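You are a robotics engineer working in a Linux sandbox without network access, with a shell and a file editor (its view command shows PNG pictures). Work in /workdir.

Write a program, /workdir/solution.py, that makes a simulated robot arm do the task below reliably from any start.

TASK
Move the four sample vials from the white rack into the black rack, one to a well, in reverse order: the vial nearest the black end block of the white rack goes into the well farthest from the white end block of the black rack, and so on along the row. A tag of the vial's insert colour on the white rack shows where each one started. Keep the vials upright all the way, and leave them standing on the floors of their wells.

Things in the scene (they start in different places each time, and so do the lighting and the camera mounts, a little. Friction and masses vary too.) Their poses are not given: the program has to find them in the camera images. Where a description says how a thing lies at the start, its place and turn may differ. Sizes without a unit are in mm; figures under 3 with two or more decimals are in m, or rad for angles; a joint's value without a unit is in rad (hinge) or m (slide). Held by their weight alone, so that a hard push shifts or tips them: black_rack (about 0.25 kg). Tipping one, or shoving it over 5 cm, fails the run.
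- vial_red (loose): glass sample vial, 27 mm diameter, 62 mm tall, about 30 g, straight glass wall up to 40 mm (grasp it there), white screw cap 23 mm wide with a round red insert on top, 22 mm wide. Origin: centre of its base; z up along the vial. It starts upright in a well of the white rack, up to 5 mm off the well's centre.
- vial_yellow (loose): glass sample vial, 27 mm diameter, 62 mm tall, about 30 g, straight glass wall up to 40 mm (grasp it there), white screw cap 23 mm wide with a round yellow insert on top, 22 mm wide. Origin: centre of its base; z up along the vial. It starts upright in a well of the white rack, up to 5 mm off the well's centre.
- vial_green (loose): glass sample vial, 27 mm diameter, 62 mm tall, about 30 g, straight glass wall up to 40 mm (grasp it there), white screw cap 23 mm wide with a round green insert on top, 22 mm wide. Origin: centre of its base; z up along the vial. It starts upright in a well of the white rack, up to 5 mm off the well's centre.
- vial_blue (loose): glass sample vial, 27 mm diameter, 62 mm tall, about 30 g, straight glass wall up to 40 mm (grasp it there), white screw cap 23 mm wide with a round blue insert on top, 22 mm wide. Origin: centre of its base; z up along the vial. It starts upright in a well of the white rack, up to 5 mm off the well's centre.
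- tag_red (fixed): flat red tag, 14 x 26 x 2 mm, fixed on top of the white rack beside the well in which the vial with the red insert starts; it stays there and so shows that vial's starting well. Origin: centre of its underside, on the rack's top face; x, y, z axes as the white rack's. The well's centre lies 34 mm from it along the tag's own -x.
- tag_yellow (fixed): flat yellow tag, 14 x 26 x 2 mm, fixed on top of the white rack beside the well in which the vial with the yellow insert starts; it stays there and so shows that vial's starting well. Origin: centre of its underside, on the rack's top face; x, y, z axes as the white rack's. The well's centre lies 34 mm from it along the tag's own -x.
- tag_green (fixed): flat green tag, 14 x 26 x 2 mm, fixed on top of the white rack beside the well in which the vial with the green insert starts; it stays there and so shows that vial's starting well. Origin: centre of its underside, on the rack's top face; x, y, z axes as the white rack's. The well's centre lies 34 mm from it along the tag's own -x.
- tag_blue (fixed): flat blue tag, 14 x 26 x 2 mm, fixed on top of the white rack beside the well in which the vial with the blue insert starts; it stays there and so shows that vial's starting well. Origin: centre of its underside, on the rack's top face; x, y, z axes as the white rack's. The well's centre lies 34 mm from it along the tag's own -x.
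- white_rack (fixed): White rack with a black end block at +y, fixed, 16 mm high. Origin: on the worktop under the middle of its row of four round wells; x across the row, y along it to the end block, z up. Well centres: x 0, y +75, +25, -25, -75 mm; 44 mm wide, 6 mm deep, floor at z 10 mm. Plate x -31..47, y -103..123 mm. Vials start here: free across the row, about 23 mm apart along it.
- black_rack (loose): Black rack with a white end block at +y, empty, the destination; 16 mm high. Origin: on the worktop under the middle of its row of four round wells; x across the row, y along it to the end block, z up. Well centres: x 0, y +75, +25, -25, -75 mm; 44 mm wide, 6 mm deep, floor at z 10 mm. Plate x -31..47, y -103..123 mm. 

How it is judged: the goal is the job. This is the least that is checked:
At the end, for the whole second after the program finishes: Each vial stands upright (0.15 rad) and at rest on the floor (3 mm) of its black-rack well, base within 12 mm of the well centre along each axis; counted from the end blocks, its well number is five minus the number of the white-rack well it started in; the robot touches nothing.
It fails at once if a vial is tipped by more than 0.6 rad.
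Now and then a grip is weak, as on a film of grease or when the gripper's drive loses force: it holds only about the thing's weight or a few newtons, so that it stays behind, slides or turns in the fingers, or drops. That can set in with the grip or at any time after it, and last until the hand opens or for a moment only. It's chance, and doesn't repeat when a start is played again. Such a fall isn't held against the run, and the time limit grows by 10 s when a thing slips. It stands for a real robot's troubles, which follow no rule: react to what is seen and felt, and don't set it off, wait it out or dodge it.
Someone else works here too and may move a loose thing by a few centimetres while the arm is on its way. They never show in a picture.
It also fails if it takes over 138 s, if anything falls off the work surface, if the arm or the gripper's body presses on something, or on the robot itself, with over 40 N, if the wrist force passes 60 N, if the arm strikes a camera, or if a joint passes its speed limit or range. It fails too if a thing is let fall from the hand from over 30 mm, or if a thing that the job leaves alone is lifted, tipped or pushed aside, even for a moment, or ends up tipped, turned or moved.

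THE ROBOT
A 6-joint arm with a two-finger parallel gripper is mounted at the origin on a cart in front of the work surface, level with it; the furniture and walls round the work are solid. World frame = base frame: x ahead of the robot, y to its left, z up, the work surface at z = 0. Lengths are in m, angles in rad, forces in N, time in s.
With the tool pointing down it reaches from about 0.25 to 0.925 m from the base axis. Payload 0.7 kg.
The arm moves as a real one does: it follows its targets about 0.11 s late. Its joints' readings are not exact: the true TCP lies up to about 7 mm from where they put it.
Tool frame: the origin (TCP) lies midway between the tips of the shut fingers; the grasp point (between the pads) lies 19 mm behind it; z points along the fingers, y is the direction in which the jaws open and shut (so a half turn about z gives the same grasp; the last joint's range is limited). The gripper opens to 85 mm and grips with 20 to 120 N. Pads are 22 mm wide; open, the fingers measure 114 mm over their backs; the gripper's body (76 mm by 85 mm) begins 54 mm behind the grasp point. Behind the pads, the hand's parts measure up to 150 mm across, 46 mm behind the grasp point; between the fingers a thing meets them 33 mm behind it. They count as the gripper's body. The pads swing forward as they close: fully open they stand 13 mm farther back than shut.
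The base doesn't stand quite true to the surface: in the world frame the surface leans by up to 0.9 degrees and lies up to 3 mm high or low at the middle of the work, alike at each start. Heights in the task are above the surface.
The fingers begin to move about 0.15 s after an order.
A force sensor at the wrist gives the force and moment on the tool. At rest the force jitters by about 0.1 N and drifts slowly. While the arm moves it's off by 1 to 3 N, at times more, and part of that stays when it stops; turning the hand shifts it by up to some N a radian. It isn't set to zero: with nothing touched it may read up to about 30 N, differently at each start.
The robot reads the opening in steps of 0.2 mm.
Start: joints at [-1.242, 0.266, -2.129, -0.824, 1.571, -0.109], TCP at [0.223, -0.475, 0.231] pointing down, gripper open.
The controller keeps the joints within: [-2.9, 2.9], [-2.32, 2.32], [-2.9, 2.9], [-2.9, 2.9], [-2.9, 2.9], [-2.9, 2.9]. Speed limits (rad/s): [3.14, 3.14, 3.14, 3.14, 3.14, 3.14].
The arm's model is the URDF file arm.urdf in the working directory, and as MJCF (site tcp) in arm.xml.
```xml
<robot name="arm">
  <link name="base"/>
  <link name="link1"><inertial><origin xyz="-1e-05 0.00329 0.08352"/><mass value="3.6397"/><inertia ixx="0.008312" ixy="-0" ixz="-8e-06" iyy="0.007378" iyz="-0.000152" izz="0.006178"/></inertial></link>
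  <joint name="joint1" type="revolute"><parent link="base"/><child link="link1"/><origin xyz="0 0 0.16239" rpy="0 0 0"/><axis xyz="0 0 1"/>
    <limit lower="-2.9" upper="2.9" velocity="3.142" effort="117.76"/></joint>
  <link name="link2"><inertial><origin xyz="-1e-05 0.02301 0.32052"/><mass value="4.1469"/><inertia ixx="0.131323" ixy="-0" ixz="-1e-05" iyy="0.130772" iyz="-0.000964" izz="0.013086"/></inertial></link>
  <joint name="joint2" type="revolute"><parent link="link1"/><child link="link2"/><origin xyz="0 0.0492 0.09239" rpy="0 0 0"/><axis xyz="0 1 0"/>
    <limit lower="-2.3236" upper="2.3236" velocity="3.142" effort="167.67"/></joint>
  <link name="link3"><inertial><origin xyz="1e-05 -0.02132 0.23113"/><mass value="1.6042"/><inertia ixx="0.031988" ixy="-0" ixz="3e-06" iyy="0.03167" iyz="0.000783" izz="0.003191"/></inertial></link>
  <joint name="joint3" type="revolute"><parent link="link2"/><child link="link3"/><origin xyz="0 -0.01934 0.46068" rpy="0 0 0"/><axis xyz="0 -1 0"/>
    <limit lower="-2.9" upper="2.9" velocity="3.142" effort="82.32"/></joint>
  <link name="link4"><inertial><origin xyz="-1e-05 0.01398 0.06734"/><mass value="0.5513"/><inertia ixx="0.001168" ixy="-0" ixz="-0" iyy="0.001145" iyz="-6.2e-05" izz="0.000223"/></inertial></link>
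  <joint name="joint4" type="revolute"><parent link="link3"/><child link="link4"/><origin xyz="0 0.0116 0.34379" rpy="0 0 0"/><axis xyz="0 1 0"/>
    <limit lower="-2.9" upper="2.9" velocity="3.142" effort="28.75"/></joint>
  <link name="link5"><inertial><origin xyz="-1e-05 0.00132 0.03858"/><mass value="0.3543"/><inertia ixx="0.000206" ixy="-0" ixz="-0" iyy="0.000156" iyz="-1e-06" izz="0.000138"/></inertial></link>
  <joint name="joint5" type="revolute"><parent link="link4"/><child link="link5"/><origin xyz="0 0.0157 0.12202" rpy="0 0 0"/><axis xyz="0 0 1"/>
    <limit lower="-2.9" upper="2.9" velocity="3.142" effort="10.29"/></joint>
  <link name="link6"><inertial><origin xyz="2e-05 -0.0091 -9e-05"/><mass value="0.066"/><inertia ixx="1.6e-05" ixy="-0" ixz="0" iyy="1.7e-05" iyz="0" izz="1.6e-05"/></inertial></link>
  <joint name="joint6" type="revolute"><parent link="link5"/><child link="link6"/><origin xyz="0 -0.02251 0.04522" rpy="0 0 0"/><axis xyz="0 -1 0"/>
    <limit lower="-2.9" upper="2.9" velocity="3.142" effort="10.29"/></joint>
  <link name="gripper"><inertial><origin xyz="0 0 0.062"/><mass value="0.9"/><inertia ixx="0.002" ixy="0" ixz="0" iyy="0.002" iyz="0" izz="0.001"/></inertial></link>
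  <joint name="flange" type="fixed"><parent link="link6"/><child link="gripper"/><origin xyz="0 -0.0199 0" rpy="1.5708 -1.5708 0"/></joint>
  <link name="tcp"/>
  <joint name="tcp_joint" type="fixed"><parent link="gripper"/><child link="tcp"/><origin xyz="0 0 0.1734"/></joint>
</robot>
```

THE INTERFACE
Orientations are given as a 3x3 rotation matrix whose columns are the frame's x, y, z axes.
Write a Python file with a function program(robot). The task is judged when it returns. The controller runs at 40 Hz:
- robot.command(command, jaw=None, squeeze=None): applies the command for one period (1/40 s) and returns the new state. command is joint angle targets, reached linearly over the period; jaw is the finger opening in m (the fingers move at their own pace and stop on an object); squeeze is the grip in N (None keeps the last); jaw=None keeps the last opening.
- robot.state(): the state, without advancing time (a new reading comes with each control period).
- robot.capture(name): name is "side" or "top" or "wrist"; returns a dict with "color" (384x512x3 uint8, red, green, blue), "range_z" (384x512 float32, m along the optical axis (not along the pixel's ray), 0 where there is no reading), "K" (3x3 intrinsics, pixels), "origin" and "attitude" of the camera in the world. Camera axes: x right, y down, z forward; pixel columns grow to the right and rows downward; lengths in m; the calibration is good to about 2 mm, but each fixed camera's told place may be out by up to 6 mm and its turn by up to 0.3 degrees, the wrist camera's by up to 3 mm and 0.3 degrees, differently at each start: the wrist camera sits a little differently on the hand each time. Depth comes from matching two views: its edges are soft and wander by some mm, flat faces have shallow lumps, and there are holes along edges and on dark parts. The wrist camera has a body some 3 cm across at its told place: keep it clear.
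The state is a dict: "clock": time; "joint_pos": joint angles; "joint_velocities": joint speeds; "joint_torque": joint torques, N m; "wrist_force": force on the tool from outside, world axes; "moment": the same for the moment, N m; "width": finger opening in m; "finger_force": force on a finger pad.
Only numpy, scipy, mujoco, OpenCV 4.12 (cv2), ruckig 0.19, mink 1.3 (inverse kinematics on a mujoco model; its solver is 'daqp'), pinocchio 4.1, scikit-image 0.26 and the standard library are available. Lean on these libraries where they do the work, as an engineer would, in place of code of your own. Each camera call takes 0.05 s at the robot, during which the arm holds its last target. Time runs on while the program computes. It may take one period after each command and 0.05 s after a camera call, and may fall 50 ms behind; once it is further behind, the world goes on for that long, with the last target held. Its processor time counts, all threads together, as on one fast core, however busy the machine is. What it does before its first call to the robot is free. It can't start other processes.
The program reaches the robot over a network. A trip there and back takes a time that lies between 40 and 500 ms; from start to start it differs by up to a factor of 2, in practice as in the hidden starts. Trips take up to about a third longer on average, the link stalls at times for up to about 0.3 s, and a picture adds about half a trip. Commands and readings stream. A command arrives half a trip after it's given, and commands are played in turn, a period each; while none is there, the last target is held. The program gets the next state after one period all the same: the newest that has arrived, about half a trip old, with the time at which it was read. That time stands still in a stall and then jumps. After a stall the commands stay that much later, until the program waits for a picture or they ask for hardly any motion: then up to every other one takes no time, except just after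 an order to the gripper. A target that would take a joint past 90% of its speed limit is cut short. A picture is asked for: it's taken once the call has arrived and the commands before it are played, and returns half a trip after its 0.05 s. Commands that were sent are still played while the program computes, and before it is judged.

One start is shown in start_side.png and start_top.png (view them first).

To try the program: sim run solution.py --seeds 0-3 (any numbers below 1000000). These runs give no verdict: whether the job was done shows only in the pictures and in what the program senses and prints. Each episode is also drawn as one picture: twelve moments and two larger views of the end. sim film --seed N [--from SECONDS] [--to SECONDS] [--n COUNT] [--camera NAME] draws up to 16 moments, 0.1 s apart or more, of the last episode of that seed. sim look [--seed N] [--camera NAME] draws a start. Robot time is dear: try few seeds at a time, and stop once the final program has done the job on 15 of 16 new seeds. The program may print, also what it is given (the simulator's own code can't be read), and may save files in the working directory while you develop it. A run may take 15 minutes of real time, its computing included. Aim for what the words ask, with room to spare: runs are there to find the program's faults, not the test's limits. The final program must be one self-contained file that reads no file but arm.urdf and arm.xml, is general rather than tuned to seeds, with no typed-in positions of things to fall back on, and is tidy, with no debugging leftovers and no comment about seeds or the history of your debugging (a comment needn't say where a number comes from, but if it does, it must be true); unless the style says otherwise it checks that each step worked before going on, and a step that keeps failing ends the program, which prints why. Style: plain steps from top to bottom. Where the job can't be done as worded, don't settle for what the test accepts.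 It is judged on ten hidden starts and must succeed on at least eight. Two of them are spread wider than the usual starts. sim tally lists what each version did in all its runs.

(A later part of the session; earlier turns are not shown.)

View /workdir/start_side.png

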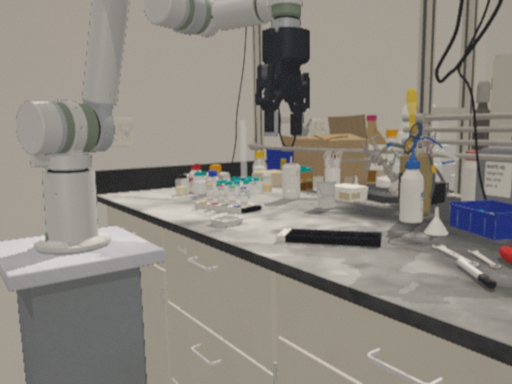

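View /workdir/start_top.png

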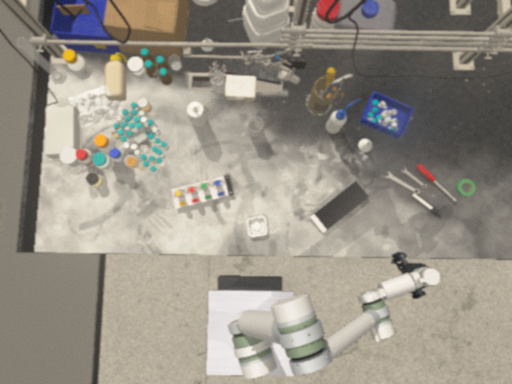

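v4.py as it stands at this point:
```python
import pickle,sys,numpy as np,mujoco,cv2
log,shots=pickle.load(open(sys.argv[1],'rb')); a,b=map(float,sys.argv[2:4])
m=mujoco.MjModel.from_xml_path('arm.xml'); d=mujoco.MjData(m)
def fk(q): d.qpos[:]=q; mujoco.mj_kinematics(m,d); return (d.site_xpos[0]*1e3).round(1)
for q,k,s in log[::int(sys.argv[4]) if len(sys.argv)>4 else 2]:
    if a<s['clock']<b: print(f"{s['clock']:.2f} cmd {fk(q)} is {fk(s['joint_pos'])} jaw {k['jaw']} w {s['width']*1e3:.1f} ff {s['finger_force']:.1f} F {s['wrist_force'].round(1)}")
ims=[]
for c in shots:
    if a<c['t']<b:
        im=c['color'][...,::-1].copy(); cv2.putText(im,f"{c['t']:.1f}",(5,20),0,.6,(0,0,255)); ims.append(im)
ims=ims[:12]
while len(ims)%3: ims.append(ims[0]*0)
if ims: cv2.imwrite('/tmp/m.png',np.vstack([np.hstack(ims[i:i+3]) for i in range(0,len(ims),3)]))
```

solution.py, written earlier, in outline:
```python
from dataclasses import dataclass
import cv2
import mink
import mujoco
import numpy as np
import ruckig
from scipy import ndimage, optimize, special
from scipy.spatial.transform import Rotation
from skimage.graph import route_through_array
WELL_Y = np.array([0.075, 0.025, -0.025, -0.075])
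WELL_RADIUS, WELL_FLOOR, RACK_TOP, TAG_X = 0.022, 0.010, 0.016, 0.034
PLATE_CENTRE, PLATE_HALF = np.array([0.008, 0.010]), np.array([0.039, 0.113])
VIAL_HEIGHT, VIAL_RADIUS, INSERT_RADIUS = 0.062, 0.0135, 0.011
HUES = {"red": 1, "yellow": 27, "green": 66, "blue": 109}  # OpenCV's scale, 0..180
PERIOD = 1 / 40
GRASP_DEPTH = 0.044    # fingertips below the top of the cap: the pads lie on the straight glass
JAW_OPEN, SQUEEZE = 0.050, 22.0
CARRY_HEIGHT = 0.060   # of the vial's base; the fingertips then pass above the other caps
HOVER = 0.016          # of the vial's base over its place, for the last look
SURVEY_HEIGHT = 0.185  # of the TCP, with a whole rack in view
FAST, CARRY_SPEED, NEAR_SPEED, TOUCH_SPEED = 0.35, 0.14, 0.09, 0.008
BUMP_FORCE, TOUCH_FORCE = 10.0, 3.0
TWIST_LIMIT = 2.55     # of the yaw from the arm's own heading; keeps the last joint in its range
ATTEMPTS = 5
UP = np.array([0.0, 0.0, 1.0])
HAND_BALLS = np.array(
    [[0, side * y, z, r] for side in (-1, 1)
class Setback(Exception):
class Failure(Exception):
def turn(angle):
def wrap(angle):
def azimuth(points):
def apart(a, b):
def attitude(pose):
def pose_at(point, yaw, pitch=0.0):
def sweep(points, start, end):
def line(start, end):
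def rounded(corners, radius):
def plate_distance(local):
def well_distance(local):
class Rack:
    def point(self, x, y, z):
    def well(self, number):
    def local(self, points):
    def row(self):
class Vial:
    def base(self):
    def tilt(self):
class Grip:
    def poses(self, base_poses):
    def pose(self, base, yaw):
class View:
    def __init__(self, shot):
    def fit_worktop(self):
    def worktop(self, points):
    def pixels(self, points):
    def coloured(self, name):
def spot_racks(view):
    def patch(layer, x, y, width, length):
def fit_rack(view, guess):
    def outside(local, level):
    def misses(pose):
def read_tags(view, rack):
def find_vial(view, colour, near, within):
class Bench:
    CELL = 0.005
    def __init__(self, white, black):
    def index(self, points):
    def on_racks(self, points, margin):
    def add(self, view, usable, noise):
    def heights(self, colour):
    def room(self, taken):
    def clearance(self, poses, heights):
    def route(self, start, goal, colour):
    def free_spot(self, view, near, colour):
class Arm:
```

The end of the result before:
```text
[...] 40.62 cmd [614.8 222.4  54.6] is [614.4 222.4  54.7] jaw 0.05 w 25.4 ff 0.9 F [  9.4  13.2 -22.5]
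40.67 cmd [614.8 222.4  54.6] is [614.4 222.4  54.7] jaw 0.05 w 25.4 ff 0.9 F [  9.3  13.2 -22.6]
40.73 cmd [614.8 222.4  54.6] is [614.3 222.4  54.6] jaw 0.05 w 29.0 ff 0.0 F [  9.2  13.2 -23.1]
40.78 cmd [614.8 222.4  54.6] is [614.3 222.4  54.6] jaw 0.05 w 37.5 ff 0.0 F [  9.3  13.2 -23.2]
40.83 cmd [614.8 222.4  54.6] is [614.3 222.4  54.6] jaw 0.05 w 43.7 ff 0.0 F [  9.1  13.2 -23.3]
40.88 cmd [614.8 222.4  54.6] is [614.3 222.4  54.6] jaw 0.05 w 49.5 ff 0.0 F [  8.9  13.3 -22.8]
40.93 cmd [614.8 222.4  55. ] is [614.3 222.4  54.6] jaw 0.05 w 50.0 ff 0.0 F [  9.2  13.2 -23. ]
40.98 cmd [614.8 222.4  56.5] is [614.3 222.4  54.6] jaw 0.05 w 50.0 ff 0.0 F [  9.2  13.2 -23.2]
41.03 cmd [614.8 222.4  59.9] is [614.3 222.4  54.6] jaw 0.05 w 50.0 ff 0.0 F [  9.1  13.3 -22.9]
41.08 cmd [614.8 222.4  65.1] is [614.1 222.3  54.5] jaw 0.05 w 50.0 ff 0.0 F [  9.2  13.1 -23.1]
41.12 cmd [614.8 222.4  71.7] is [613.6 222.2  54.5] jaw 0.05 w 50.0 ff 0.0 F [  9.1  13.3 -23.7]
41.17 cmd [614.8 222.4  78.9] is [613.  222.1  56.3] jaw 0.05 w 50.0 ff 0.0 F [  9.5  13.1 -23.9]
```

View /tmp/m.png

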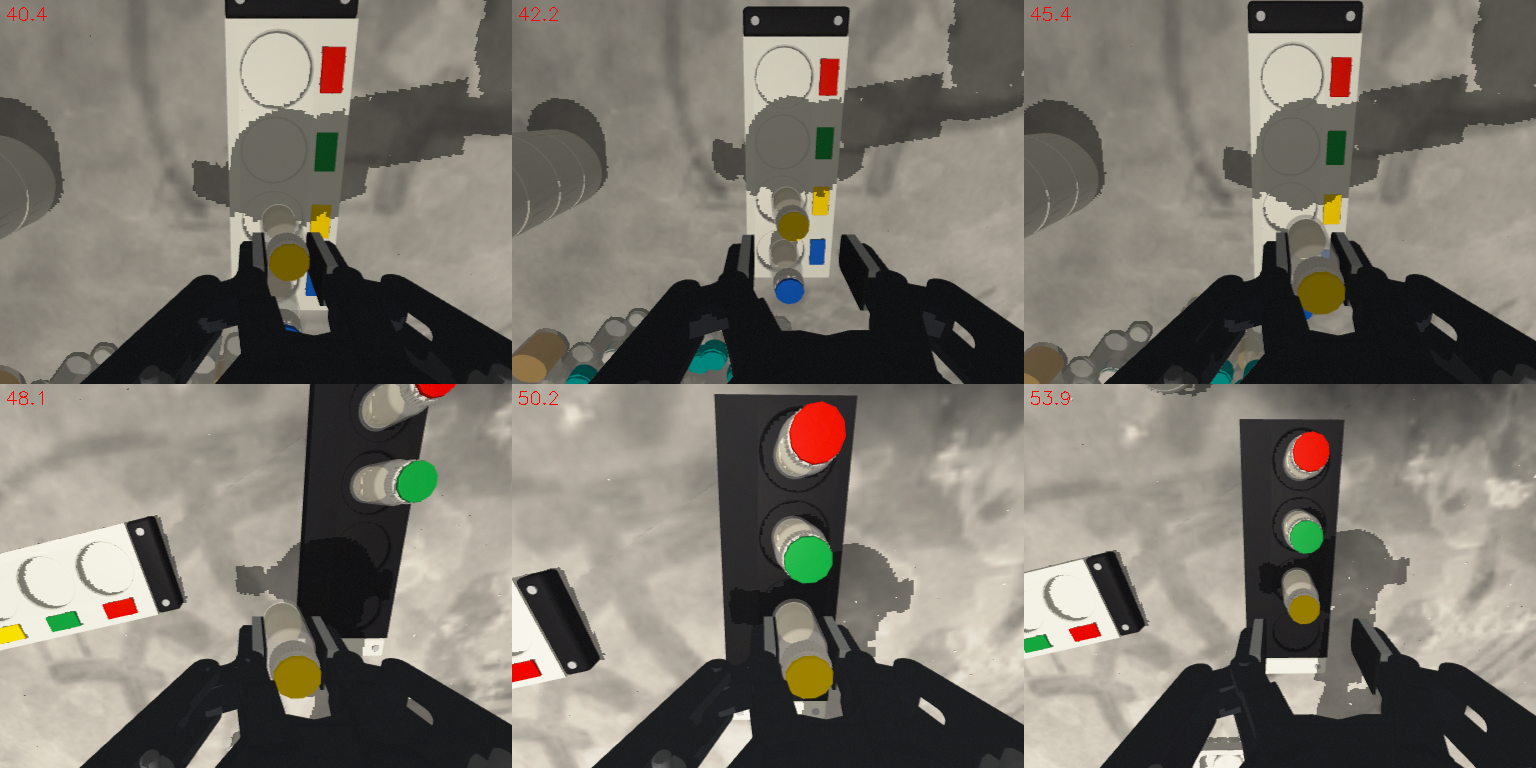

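```bash
cd /workdir; for s in 11 15 20 25; do sim run dev.py --seeds $s-$s > /tmp/o$s.txt & done; wait; cat /tmp/o11.txt /tmp/o15.txt /tmp/o20.txt /tmp/o25.txt | grep -v -e ' grasp' -e touch_down
```

```text
seed 11: ran (74.91 s, 4.61 s of it while the program computed)
  peaks (forces smoothed over 0.04 s; joint_speed as a share of its limit): {'wrist_N': 11.05, 'joint_speed': 0.46}
  printed:
      3.1 rack (array([ 410. , -104.5,   -0.5]), 3.956)
      7.4 rack (array([454.9, 106.2,   1.9]), 3.323)
      8.9 seated False off [110.9  84.3   1.5] tilt 0.011
      12.1 grip (array([ 0.6,  2.8, 17.8]), 0.0)
      13.4 grip (array([ 1. ,  1.9, 18.2]), 0.0)
      13.4 rack (array([ 410.8, -103.9,   -0.7]), 3.958)
      15.6 grip (array([ 0.7,  2.7, 18. ]), 0.0)
      15.6 rack (array([ 410.7, -104. ,   -1.2]), 3.958)
      19.3 rack (array([ 410.5, -103.9,   -0.9]), 3.953)
      19.4 seated True off [ 0.3 -1.   1. ] tilt 0.018
      21.1 seated False off [ 69.5 166.    2.6] tilt 0.018
      24.1 grip (array([ 1.4,  3.2, 18.6]), 0.0)
      25.8 grip (array([ 1.6,  1.4, 17.9]), 0.0)
      25.8 rack (array([ 4.106e+02, -1.042e+02, -4.000e-01]), 3.959)
      27.9 grip (array([ 2.2,  3.7, 18.4]), 0.0)
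      27.9 rack (array([ 410.7, -104.1,   -1. ]), 3.956)
      33.4 rack (array([ 410.4, -104.3,   -0.7]), 3.957)
      33.5 seated True off [0.9 0.4 0.5] tilt 0.035
      35.2 seated False off [ 24.1 252.5   3.1] tilt 0.017
      38.3 grip (array([ 0.4,  3.2, 17.9]), 0.0)
    39.9 s, green vial: the grip is weak; trying again
      40.3 grip (array([-0.1,  1.8, 20.6]), 0.0)
      42.0 grip (array([ 0.6,  2.2, 21.4]), 0.0)
      39.9-43.5 put_aside
      46.4 seated False off [110.6 137.7  -8.3] tilt 0.005
      50.0 grip (array([ 0.4,  2.4, 17.1]), 0.0)
      51.6 grip (array([ 1.1,  2.5, 17.7]), 0.0)
      51.6 rack (array([ 4.104e+02, -1.044e+02, -3.000e-01]), 3.96)
      53.9 grip (array([ 0.6,  3. , 17.1]), 0.0)
      53.9 rack (array([ 410.5, -104.4,   -0.8]), 3.959)
      57.5 rack (array([ 410.3, -104.7,   -0.6]), 3.958)
      57.7 seated True off [ 0.1 -0.7  0.1] tilt 0.018
      59.7 seated False off [-22.5 335.    3.5] tilt 0.010
      62.8 grip (array([-0.1,  4.2, 17.7]), 0.0)
      66.1 grip (array([-0.8,  3.1, 17.8]), 0.0)
      66.1 rack (array([ 4.106e+02, -1.043e+02, -2.000e-01]), 3.954)
      68.2 grip (array([-0.1,  4.1, 18.4]), 0.0)
      68.2 rack (array([ 411.3, -104.2,   -0.7]), 3.947)
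      71.8 rack (array([ 4.103e+02, -1.047e+02, -4.000e-01]), 3.954)
      72.0 seated True off [ 2.1  2.7 -0.4] tilt 0.001
      73.3 rack (array([ 4.101e+02, -1.044e+02, -4.000e-01]), 3.957)
      73.5 seated True off [ 0.2  3.1 -0.4] tilt 0.020
      73.5 seated True off [-3.4  0.5  0.1] tilt 0.044
      73.5 seated True off [-0.4  0.2  0.4] tilt 0.023
      73.5 seated True off [ 0.5 -0.6  1.1] tilt 0.016
    Done. Black rack from its end block: yellow, green, red, blue
    d/run_2187802.pkl
seed 11 drawn, picture: /workdir/pics/film_11_11.png
1 run
seed 15: ran (77.19 s, 4.07 s of it while the program computed)
  peaks (forces smoothed over 0.04 s; joint_speed as a share of its limit): {'wrist_N': 7.04, 'joint_speed': 0.5}
  printed:
      3.6 rack (array([ 6.563e+02, -2.588e+02,  2.000e-01]), 5.309)
      9.7 rack (array([514.2, 292.4,   6.7]), 3.422)
      11.3 seated False off [-55.7 521.9   5.8] tilt 0.020
      14.5 grip (array([ 1.1, -0.9, 17.5]), 0.0)
      18.4 grip (array([ 1.3, -1.1, 17.8]), 0.0)
      18.4 rack (array([ 655.5, -259. ,    0.8]), 5.312)
      20.4 grip (array([ 0.9, -1.2, 18. ]), 0.0)
      20.4 rack (array([ 6.55e+02, -2.60e+02,  6.00e-01]), 5.302)
      24.2 rack (array([ 655.2, -259.1,    0.7]), 5.307)
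      24.4 seated True off [ 0.8  0.6 -0.3] tilt 0.020
      27.1 seated False off [-112.5  542.     6. ] tilt 0.029
      30.2 grip (array([ 1.7, -0.7, 17.5]), 0.0)
      34.8 grip (array([ 2.3, -1.3, 17.8]), 0.0)
      34.8 rack (array([ 6.559e+02, -2.589e+02,  4.000e-01]), 5.307)
      37.2 grip (array([ 2.5, -0.8, 19.8]), 0.0)
      37.2 rack (array([ 6.553e+02, -2.593e+02,  3.000e-01]), 5.308)
      40.9 rack (array([ 6.555e+02, -2.588e+02,  4.000e-01]), 5.312)
      41.0 seated True off [1.  1.1 0.1] tilt 0.008
      43.8 seated False off [-166.8  560.     7. ] tilt 0.010
      47.0 grip (array([ 1.3, -0.4, 17.5]), 0.0)
      51.5 grip (array([ 1.9, -1. , 17.9]), 0.0)
      51.5 rack (array([ 655.7, -258.7,    0. ]), 5.31)
      53.5 grip (array([ 2. , -1.1, 18.4]), 0.0)
      53.5 rack (array([ 6.552e+02, -2.592e+02,  1.000e-01]), 5.312)
      57.3 rack (array([ 6.556e+02, -2.589e+02,  2.000e-01]), 5.314)
      57.5 seated True off [2.1 0.8 0.7] tilt 0.017
      60.3 seated False off [-225.2  582.1    8.1] tilt 0.020
      63.4 grip (array([ 1.4, -0.2, 18. ]), 0.0)
      68.1 grip (array([ 1.5, -0.7, 18.6]), 0.0)
      68.1 rack (array([ 6.558e+02, -2.587e+02, -2.000e-01]), 5.307)
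      70.3 grip (array([ 2.1, -0.8, 19. ]), 0.0)
      70.3 rack (array([ 6.555e+02, -2.592e+02, -2.000e-01]), 5.313)
      73.9 rack (array([ 6.558e+02, -2.590e+02, -1.000e-01]), 5.31)
      74.1 seated True off [1.7 0.8 1.2] tilt 0.004
      75.5 rack (array([ 6.559e+02, -2.588e+02,  2.000e-01]), 5.31)
      75.7 seated True off [0.1 0.5 1.3] tilt 0.031
      75.7 seated True off [0.6 1.6 0.8] tilt 0.031
      75.7 seated True off [3.3 2.  0.2] tilt 0.018
      75.7 seated True off [ 1.1 -0.3 -0.4] tilt 0.008
    Done. Black rack from its end block: yellow, blue, red, green
    d/run_2187698.pkl
seed 15 drawn, picture: /workdir/pics/film_13_15.png
1 run
seed 20: ran (87.33 s, 4.15 s of it while the program computed)
  peaks (forces smoothed over 0.04 s; joint_speed as a share of its limit): {'wrist_N': 8.56, 'joint_speed': 0.51}; upsets: ['black_rack was moved 26 mm at 3.2 s']
  printed:
      4.5 rack (array([377.5, 317.6,   5.8]), 3.054)
      9.6 rack (array([ 465.1, -267.8,   -1.3]), 0.141)
      11.0 seated False off [  71.5 -585.8   -5.6] tilt 0.005
      14.1 grip (array([ 1.2,  2.3, 17.3]), 0.0)
      18.6 grip (array([ 1.9,  2.5, 17. ]), 0.0)
      18.6 rack (array([377.4, 316.8,   5.7]), 3.054)
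      20.8 grip (array([ 1.4,  2.4, 18. ]), 0.0)
      20.8 rack (array([377.7, 316.8,   5.6]), 3.055)
      24.2 rack (array([377.7, 317. ,   5.6]), 3.053)
      24.3 seated True off [1.2 1.6 2.1] tilt 0.022
      27.2 seated False off [  81.5 -587.8   -5.8] tilt 0.002
      30.6 grip (array([ 0.9,  2.1, 17.1]), 0.0)
      35.8 grip (array([ 0.8,  2.4, 17.6]), 0.0)
      35.8 rack (array([377.4, 316.9,   5.8]), 3.054)
      37.8 grip (array([ 0.7,  2.5, 17.9]), 0.0)
      37.8 rack (array([377.5, 316.9,   5.7]), 3.055)
      41.2 rack (array([377.7, 317.1,   5.7]), 3.052)
      41.4 seated True off [0.6 0.8 1.2] tilt 0.016
      44.3 seated False off [  90.7 -586.5   -6.3] tilt 0.006
    46.7 s, yellow vial: the grip is weak; trying again
      47.1 grip (array([ 0.5,  2. , 40.1]), -0.0)
      46.7-47.1 put_aside
      48.8 seated False off [  89.  -587.1   -6.4] tilt 0.007
      51.9 grip (array([ 0.3,  2.5, 17.7]), 0.0)
      56.8 grip (array([ 0.5,  3.1, 17.4]), -0.0)
      56.8 rack (array([377.2, 316.6,   6. ]), 3.055)
      58.9 grip (array([ 0.1,  2. , 17.7]), 0.0)
      58.9 rack (array([377.6, 316.8,   5.9]), 3.051)
      62.4 rack (array([377.4, 317. ,   5.9]), 3.057)
      62.6 seated True off [ 0.6 -0.1  0.2] tilt 0.003
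      65.6 seated False off [ 105.7 -586.9   -6.9] tilt 0.012
      68.8 grip (array([ 0.9,  2.5, 17.6]), 0.0)
      73.7 grip (array([ 1.4,  2.8, 17.7]), 0.0)
      73.7 rack None
      76.3 rack (array([377.6, 317.3,   5.7]), 3.055)
      80.5 grip (array([ 0.9,  1.7, 17.4]), 0.0)
      80.5 rack (array([377.7, 316.4,   6. ]), 3.05)
      84.2 rack (array([377.3, 316.9,   6. ]), 3.06)
      84.3 seated True off [-0.1  0.1 -0.8] tilt 0.013
      85.8 rack (array([377.7, 317.5,   5.8]), 3.053)
      85.9 seated True off [-1.1  1.4 -0.8] tilt 0.037
      85.9 seated True off [1.3 1.8 0.2] tilt 0.020
      85.9 seated True off [2.  0.2 1.2] tilt 0.022
      85.9 seated True off [4.3 2.3 2.2] tilt 0.064
    Done. Black rack from its end block: blue, yellow, red, green
    d/run_2187939.pkl
seed 20 drawn, picture: /workdir/pics/film_10_20.png
1 run
seed 25: ran (81.86 s, 4.61 s of it while the program computed)
  peaks (forces smoothed over 0.04 s; joint_speed as a share of its limit): {'wrist_N': 8.88, 'joint_speed': 0.34}
  printed:
      3.7 rack (array([ 4.359e+02, -3.420e+02, -4.000e-01]), 1.802)
      7.7 rack (array([464.9, 244.2,   5.8]), 5.457)
      9.5 seated False off [  8.9 621.6   6.5] tilt 0.032
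      12.7 grip (array([-1. , -0.2, 17.9]), -0.0)
      17.7 grip (array([-0.8,  0.6, 18.2]), -0.0)
      17.7 rack None
      20.2 rack (array([ 4.360e+02, -3.419e+02, -4.000e-01]), 1.805)
      24.3 grip (array([-1. ,  0.5, 18.5]), -0.0)
      24.3 rack (array([ 436.6, -341.8,   -1.4]), 1.79)
      28.1 rack (array([ 436.8, -342.7,   -1. ]), 1.802)
      28.2 seated True off [ 2.7 -0.2  0.3] tilt 0.020
      30.9 seated False off [ 22.5 601.5   6.7] tilt 0.022
      34.0 grip (array([-0.3, -0.1, 17.8]), -0.0)
      39.1 grip (array([-0.2,  0.3, 18.1]), -0.0)
      39.1 rack (array([ 436.6, -342.5,   -1.5]), 1.808)
      41.3 grip (array([ 0.1,  0.6, 18.5]), -0.0)
      41.3 rack (array([ 436.4, -342.6,   -1.4]), 1.8)
      45.0 rack (array([ 436.2, -342.6,   -1. ]), 1.8)
      45.1 seated True off [0.9 0.6 0.2] tilt 0.004
      48.0 seated False off [ 35.1 575.2   6.2] tilt 0.043
      51.2 grip (array([-1.2,  0.3, 17.8]), -0.0)
      56.3 grip (array([-1.1,  0.5, 18.2]), -0.0)
      56.3 rack (array([ 436.5, -342.3,   -1.4]), 1.806)
      58.4 grip (array([-0.8,  0.7, 18.7]), -0.0)
      58.4 rack (array([ 436.2, -342.6,   -1.3]), 1.804)
      62.1 rack (array([ 436.1, -342.4,   -1. ]), 1.802)
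      62.3 seated True off [1.1 1.1 0.1] tilt 0.017
      65.1 seated False off [ 47.6 558.4   5.6] tilt 0.028
      68.4 grip (array([-0.9, -0.3, 17.8]), -0.0)
      72.8 grip (array([-0.4,  0.2, 17.3]), -0.0)
      72.8 rack (array([ 436.1, -342. ,   -1.4]), 1.805)
      75.0 grip (array([-0.1,  0.2, 18.4]), -0.0)
      75.0 rack (array([ 435.6, -342.5,   -1.3]), 1.805)
      78.7 rack (array([ 435.7, -342.5,   -1. ]), 1.803)
      78.9 seated True off [0.2 0.3 0.1] tilt 0.008
      80.2 rack (array([ 4.362e+02, -3.420e+02, -4.000e-01]), 1.803)
      80.4 seated True off [-0.9 -0.3  0.1] tilt 0.012
      80.4 seated True off [0.3 0.4 0. ] tilt 0.008
      80.4 seated True off [-2.3  1.2  0.1] tilt 0.037
      80.4 seated True off [-0.3  0.9  0.3] tilt 0.036
    Done. Black rack from its end block: blue, red, yellow, green
    d/run_2187789.pkl
seed 25 drawn, picture: /workdir/pics/film_12_25.png
1 run
```

```bash
cd /workdir; grep -h touch_down /tmp/o*.txt | tr -d '\n'; echo; python v4.py d/run_2187802.pkl 28 32 4; python v4.py d/run_2187802.pkl 39.2 40.3 2;  python - <<'E'
import pickle
from solution import *
ims=[]
for f,t,g in (('d/run_2187939.pkl',73.7,Rack(np.array([.3774,.317,.006]),3.055)),('d/run_2187789.pkl',17.7,Rack(np.array([.436,-.342,0]),1.802))):
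    log,shots=pickle.load(open(f,'rb')); c=min(shots,key=lambda c:abs(c['t']-t)); v=View(c)
    hm=cv2.applyColorMap(np.clip((v.height+.01)/.05*255,0,255).astype(np.uint8),cv2.COLORMAP_TURBO); hm[~v.valid]=0
    ims.append(np.hstack([c['color'][...,::-1],hm])); print(v.plane)
cv2.imwrite('/tmp/m.png',np.vstack(ims))
E
```

View /tmp/m.png

```text
      15.7-17.2 touch_down      28.1-31.4 touch_down      42.0-43.5 touch_down      54.1-55.7 touch_down      68.3-70.0 touch_down      20.6-22.2 touch_down      37.3-38.9 touch_down      53.7-55.3 touch_down      70.5-72.0 touch_down      20.9-22.2 touch_down      38.0-39.4 touch_down      59.1-60.7 touch_down      80.7-82.3 touch_down      24.4-26.1 touch_down      41.4-43.0 touch_down      58.6-60.2 touch_down      75.1-76.7 touch_down
28.09 cmd [392.3 -84.8  43.1] is [392.2 -85.1  43.5] jaw 0.0 w 25.9 ff 20.5 F [-10.    6.8  -8. ]
28.27 cmd [392.9 -83.8  39.8] is [392.2 -85.   43.5] jaw 0.0 w 25.9 ff 20.5 F [-10.1   6.8  -7.9]
28.38 cmd [393.4 -82.9  36.7] is [392.7 -84.9  43.4] jaw 0.0 w 25.9 ff 20.5 F [-10.3   6.7  -7.9]
28.48 cmd [393.4 -82.8  36.4] is [392.9 -83.8  40.4] jaw 0.0 w 25.9 ff 20.5 F [-10.4   7.1  -8.1]
28.57 cmd [393.4 -82.8  35. ] is [392.3 -82.5  36.7] jaw 0.0 w 25.9 ff 20.5 F [-10.1   7.1  -8.5]
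28.68 cmd [393.4 -82.8  33. ] is [392.3 -82.3  35.7] jaw 0.0 w 25.9 ff 20.5 F [-10.    6.7  -8.3]
28.77 cmd [393.4 -82.8  31.4] is [392.5 -82.3  34.4] jaw 0.0 w 25.9 ff 20.5 F [-10.2   6.5  -8. ]
28.88 cmd [393.4 -82.8  31.4] is [392.3 -82.3  32.4] jaw 0.0 w 25.9 ff 20.5 F [-9.8  6.3 -8.2]
28.98 cmd [393.4 -82.8  31.4] is [392.  -82.2  31.1] jaw 0.0 w 25.9 ff 20.5 F [-10.1   6.6  -8.3]
29.07 cmd [393.4 -82.8  31.4] is [392.2 -82.2  31. ] jaw 0.0 w 25.9 ff 20.5 F [-10.5   6.5  -8.2]
29.18 cmd [393.4 -82.8  30.6] is [392.8 -82.4  31.1] jaw 0.0 w 25.9 ff 20.5 F [-10.1   6.6  -8.4]
29.27 cmd [393.4 -82.8  29.8] is [393.3 -82.6  31.1] jaw 0.0 w 25.9 ff 20.5 F [-10.2   6.8  -8.1]
29.38 cmd [393.4 -82.8  29. ] is [393.4 -82.7  30.4] jaw 0.0 w 25.9 ff 20.5 F [-10.    6.6  -8.2]
29.48 cmd [393.4 -82.8  28.2] is [393.4 -82.7  29.4] jaw 0.0 w 25.9 ff 20.5 F [-9.9  6.5 -7.9]
29.57 cmd [393.4 -82.8  27.4] is [393.4 -82.7  28.6] jaw 0.0 w 25.9 ff 20.5 F [-9.8  6.5 -8.3]
29.68 cmd [393.4 -82.8  26.6] is [393.4 -82.7  27.8] jaw 0.0 w 25.9 ff 20.8 F [-10.8   6.6  -6.1]
29.77 cmd [393.4 -82.8  25.8] is [393.7 -82.8  27.2] jaw 0.0 w 25.9 ff 20.9 F [-10.1   6.7  -5.6]
29.87 cmd [393.4 -82.8  25. ] is [393.7 -82.8  26.5] jaw 0.0 w 26.1 ff 20.6 F [-10.    6.9  -5.5]
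29.98 cmd [393.4 -82.8  24.2] is [393.7 -82.8  25.6] jaw 0.0 w 26.1 ff 20.6 F [-10.    6.9  -5.3]
30.07 cmd [393.4 -82.8  24.2] is [393.6 -82.7  24.7] jaw 0.0 w 26.1 ff 20.6 F [-9.8  7.2 -5.6]
30.18 cmd [393.4 -82.8  24.2] is [393.6 -82.7  24.2] jaw 0.0 w 26.1 ff 20.6 F [-9.6  7.  -5.8]
30.27 cmd [393.4 -82.8  24.2] is [393.5 -82.7  24.1] jaw 0.0 w 26.1 ff 20.5 F [-9.9  7.1 -5.8]
30.38 cmd [393.4 -82.8  24.2] is [393.5 -82.7  24.2] jaw 0.0 w 26.1 ff 20.5 F [-9.8  6.9 -5.8]
30.48 cmd [393.4 -82.8  24.2] is [393.5 -82.7  24.1] jaw 0.0 w 26.1 ff 20.5 F [-9.8  7.1 -5.6]
30.57 cmd [393.4 -82.8  24.2] is [393.5 -82.7  24.2] jaw 0.0 w 26.1 ff 20.5 F [-9.8  7.  -5.8]
30.67 cmd [393.4 -82.8  24.2] is [393.5 -82.7  24.1] jaw 0.0 w 26.1 ff 20.5 F [-9.9  7.1 -5.7]
30.77 cmd [393.4 -82.8  24.2] is [393.5 -82.7  24.2] jaw 0.0 w 26.1 ff 20.5 F [-9.9  7.  -5.7]
30.88 cmd [393.4 -82.8  24.2] is [393.5 -82.7  24.2] jaw 0.0 w 26.1 ff 20.5 F [-9.6  7.2 -5.9]
30.98 cmd [393.4 -82.8  24.2] is [393.5 -82.7  24.2] jaw 0.0 w 26.1 ff 20.5 F [-9.8  7.1 -5.6]
31.07 cmd [393.4 -82.8  24.2] is [393.5 -82.7  24.2] jaw 0.0 w 26.1 ff 20.5 F [-9.8  7.1 -5.8]
31.17 cmd [393.4 -82.8  24.2] is [393.5 -82.7  24.1] jaw 0.0 w 26.1 ff 20.5 F [-9.8  7.3 -5.8]
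31.27 cmd [393.4 -82.8  24.2] is [393.5 -82.7  24.2] jaw 0.0 w 26.1 ff 20.5 F [-9.7  7.4 -5.7]
31.38 cmd [393.4 -82.8  24.2] is [393.6 -82.7  24.2] jaw 0.0 w 26.1 ff 20.5 F [-9.8  7.  -5.9]
31.48 cmd [393.4 -82.8  24.2] is [393.5 -82.7  24.2] jaw 0.05 w 26.1 ff 20.5 F [-9.7  7.  -5.9]
31.57 cmd [393.4 -82.8  24.2] is [393.5 -82.7  24.1] jaw 0.05 w 26.1 ff 20.5 F [-9.9  7.  -5.9]
31.68 cmd [393.4 -82.8  24.2] is [393.5 -82.7  24.1] jaw 0.05 w 26.5 ff 6.1 F [-10.1   6.5  -8.5]
31.77 cmd [393.4 -82.8  24.2] is [393.5 -82.7  24.1] jaw 0.05 w 40.6 ff 0.0 F [-10.2   6.7  -8. ]
31.88 cmd [393.4 -82.8  24.3] is [393.5 -82.7  24.1] jaw 0.05 w 50.0 ff 0.0 F [-10.    6.8  -7.8]
31.98 cmd [393.4 -82.8  27.5] is [393.5 -82.7  24.1] jaw 0.05 w 50.0 ff 0.0 F [-10.1   6.7  -7.9]
39.22 cmd [518.3  79.5  79.1] is [507.7 100.4  81.8] jaw 0.0 w 25.9 ff 24.4 F [-10.    8.   -7.9]
39.26 cmd [519.6  72.6  79.1] is [512.   97.2  81.8] jaw 0.0 w 25.9 ff 24.4 F [-9.5  7.7 -7.8]
39.32 cmd [520.9  65.7  79. ] is [516.1  90.7  81.7] jaw 0.0 w 25.9 ff 24.4 F [-9.6  7.2 -7.7]
39.37 cmd [522.3  58.9  78.9] is [518.   84.1  81.5] jaw 0.0 w 25.9 ff 24.4 F [-11.    7.2  -8.9]
39.42 cmd [523.5  52.   78.9] is [519.5  77.2  81.4] jaw 0.0 w 25.9 ff 24.4 F [-10.4   6.8  -8.4]
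39.43 cmd [524.9  45.1  78.8] is [519.9  74.9  81.4] jaw 0.0 w 25.9 ff 24.4 F [-10.2   7.3  -8.3]
39.43 cmd [526.2  38.2  78.8] is [519.9  74.9  81.4] jaw 0.0 w 25.9 ff 24.4 F [-10.2   7.3  -8.3]
39.57 cmd [527.2  31.3  78.7] is [523.3  57.7  81.3] jaw 0.0 w 26.5 ff 3.3 F [-10.3   5.6  -8.2]
39.62 cmd [528.2  24.8  78.6] is [523.8  54.8  81.2] jaw 0.0 w 26.5 ff 2.2 F [-11.    7.2  -7.6]
39.67 cmd [529.1  19.4  78.6] is [524.2  52.   80.9] jaw 0.0 w 25.6 ff 26.9 F [-11.2   7.7  -8.2]
39.71 cmd [529.7  15.8  78.6] is [524.9  48.1  80.6] jaw 0.0 w 25.6 ff 26.9 F [-11.1   7.8  -7.9]
39.77 cmd [530.   14.   78.5] is [526.2  41.1  80.4] jaw 0.0 w 25.6 ff 26.9 F [-10.8   7.2  -8.3]
39.82 cmd [530.1  13.5  78.5] is [527.3  34.4  80.3] jaw 0.0 w 25.6 ff 26.9 F [-10.2   7.1  -8.2]
39.87 cmd [530.1  13.5  78.5] is [528.4  27.9  80.3] jaw 0.0 w 25.6 ff 26.9 F [-10.4   6.8  -8.4]
39.92 cmd [530.1  13.5  78.5] is [529.2  22.5  80.2] jaw 0.0 w 25.6 ff 26.9 F [-11.2   5.7  -8.3]
39.97 cmd [530.1  13.5  78.5] is [529.9  18.6  80.2] jaw 0.0 w 25.6 ff 26.9 F [-10.4   6.5  -8. ]
40.02 cmd [530.1  13.5  78.5] is [530.2  16.2  80. ] jaw 0.0 w 25.6 ff 26.9 F [-10.4   6.4  -8.2]
40.07 cmd [530.1  13.5  78.5] is [530.3  15.   79.8] jaw 0.0 w 25.6 ff 26.9 F [-10.6   6.4  -8.2]
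40.12 cmd [530.1  13.5  78.5] is [530.3  14.6  79.5] jaw 0.0 w 25.6 ff 26.9 F [-10.5   6.8  -8.2]
40.17 cmd [530.1  13.5  78.5] is [530.2  14.5  79.3] jaw 0.0 w 25.6 ff 26.9 F [-10.5   6.7  -8.5]
[0.00110631 0.01740507 0.00017036]
[-0.00075968  0.01261036  0.00317754]
```

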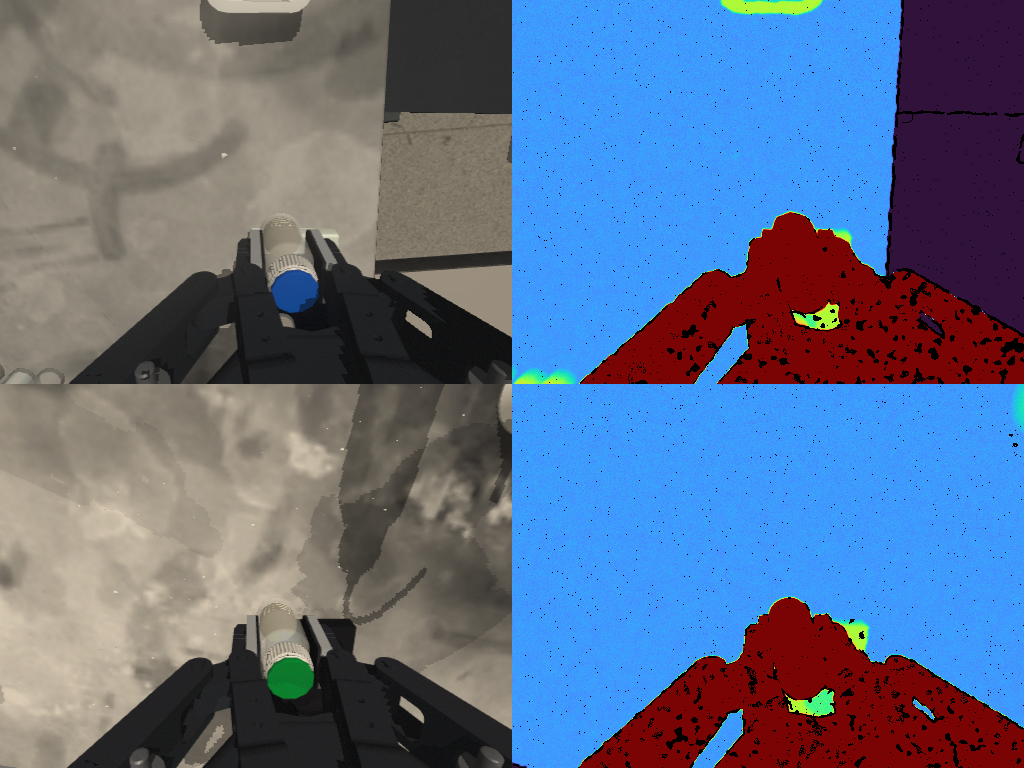

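```bash
cd /workdir; cat > lay_tail.py <<'E'

def transfer(arm,bench,colour,home,number):
    vial,view=inspect(arm,bench,colour); grasp(arm,vial); arm.rise(.07,.09)
    view=arm.look(); grip=read_grip(arm,view,colour)
    spot=bench.free_spot(view,(bench.white.origin+bench.black.origin)/2,colour)
    carry(arm,bench,colour,grip,spot,azimuth(spot)+1.57)
    p=pose_at(spot+[0,0,.09],arm.pose[3],-.8); arm.move(p,.1); p=p.copy(); p[2]=spot[2]+.025; arm.move(p,.05); arm.settle()
    let_go(arm,bench,colour); arm.rise(.04,.1)
    for dy,h in ((0,.185),(-1.57,.185),(-3.,.13),(-3.,.3)):
        look_down_on(arm,bench,spot,azimuth(spot)+1.57+dy,h)
    raise Failure('test over')
E
cat solution.py lay_tail.py dev_tail.py > dev.py; sim run dev.py --seeds 1-1
```

```text
seed 1: ran (31.01 s, 1.18 s of it while the program computed)
  peaks (forces smoothed over 0.04 s; joint_speed as a share of its limit): {'wrist_N': 1.88, 'joint_speed': 0.52}
  printed:
      3.9 rack (array([533.5, 252.7,   5.9]), 5.711)
      8.1 rack (array([ 4.604e+02, -3.356e+02, -4.000e-01]), 2.822)
      9.5-11.4 grasp
      12.9 grip (array([ 0.1, -0.6, 17.6]), -0.0)
    Stopped: test over
    d/run_2189522.pkl
seed 1 drawn, picture: /workdir/pics/film_14_1.png
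1 run
```

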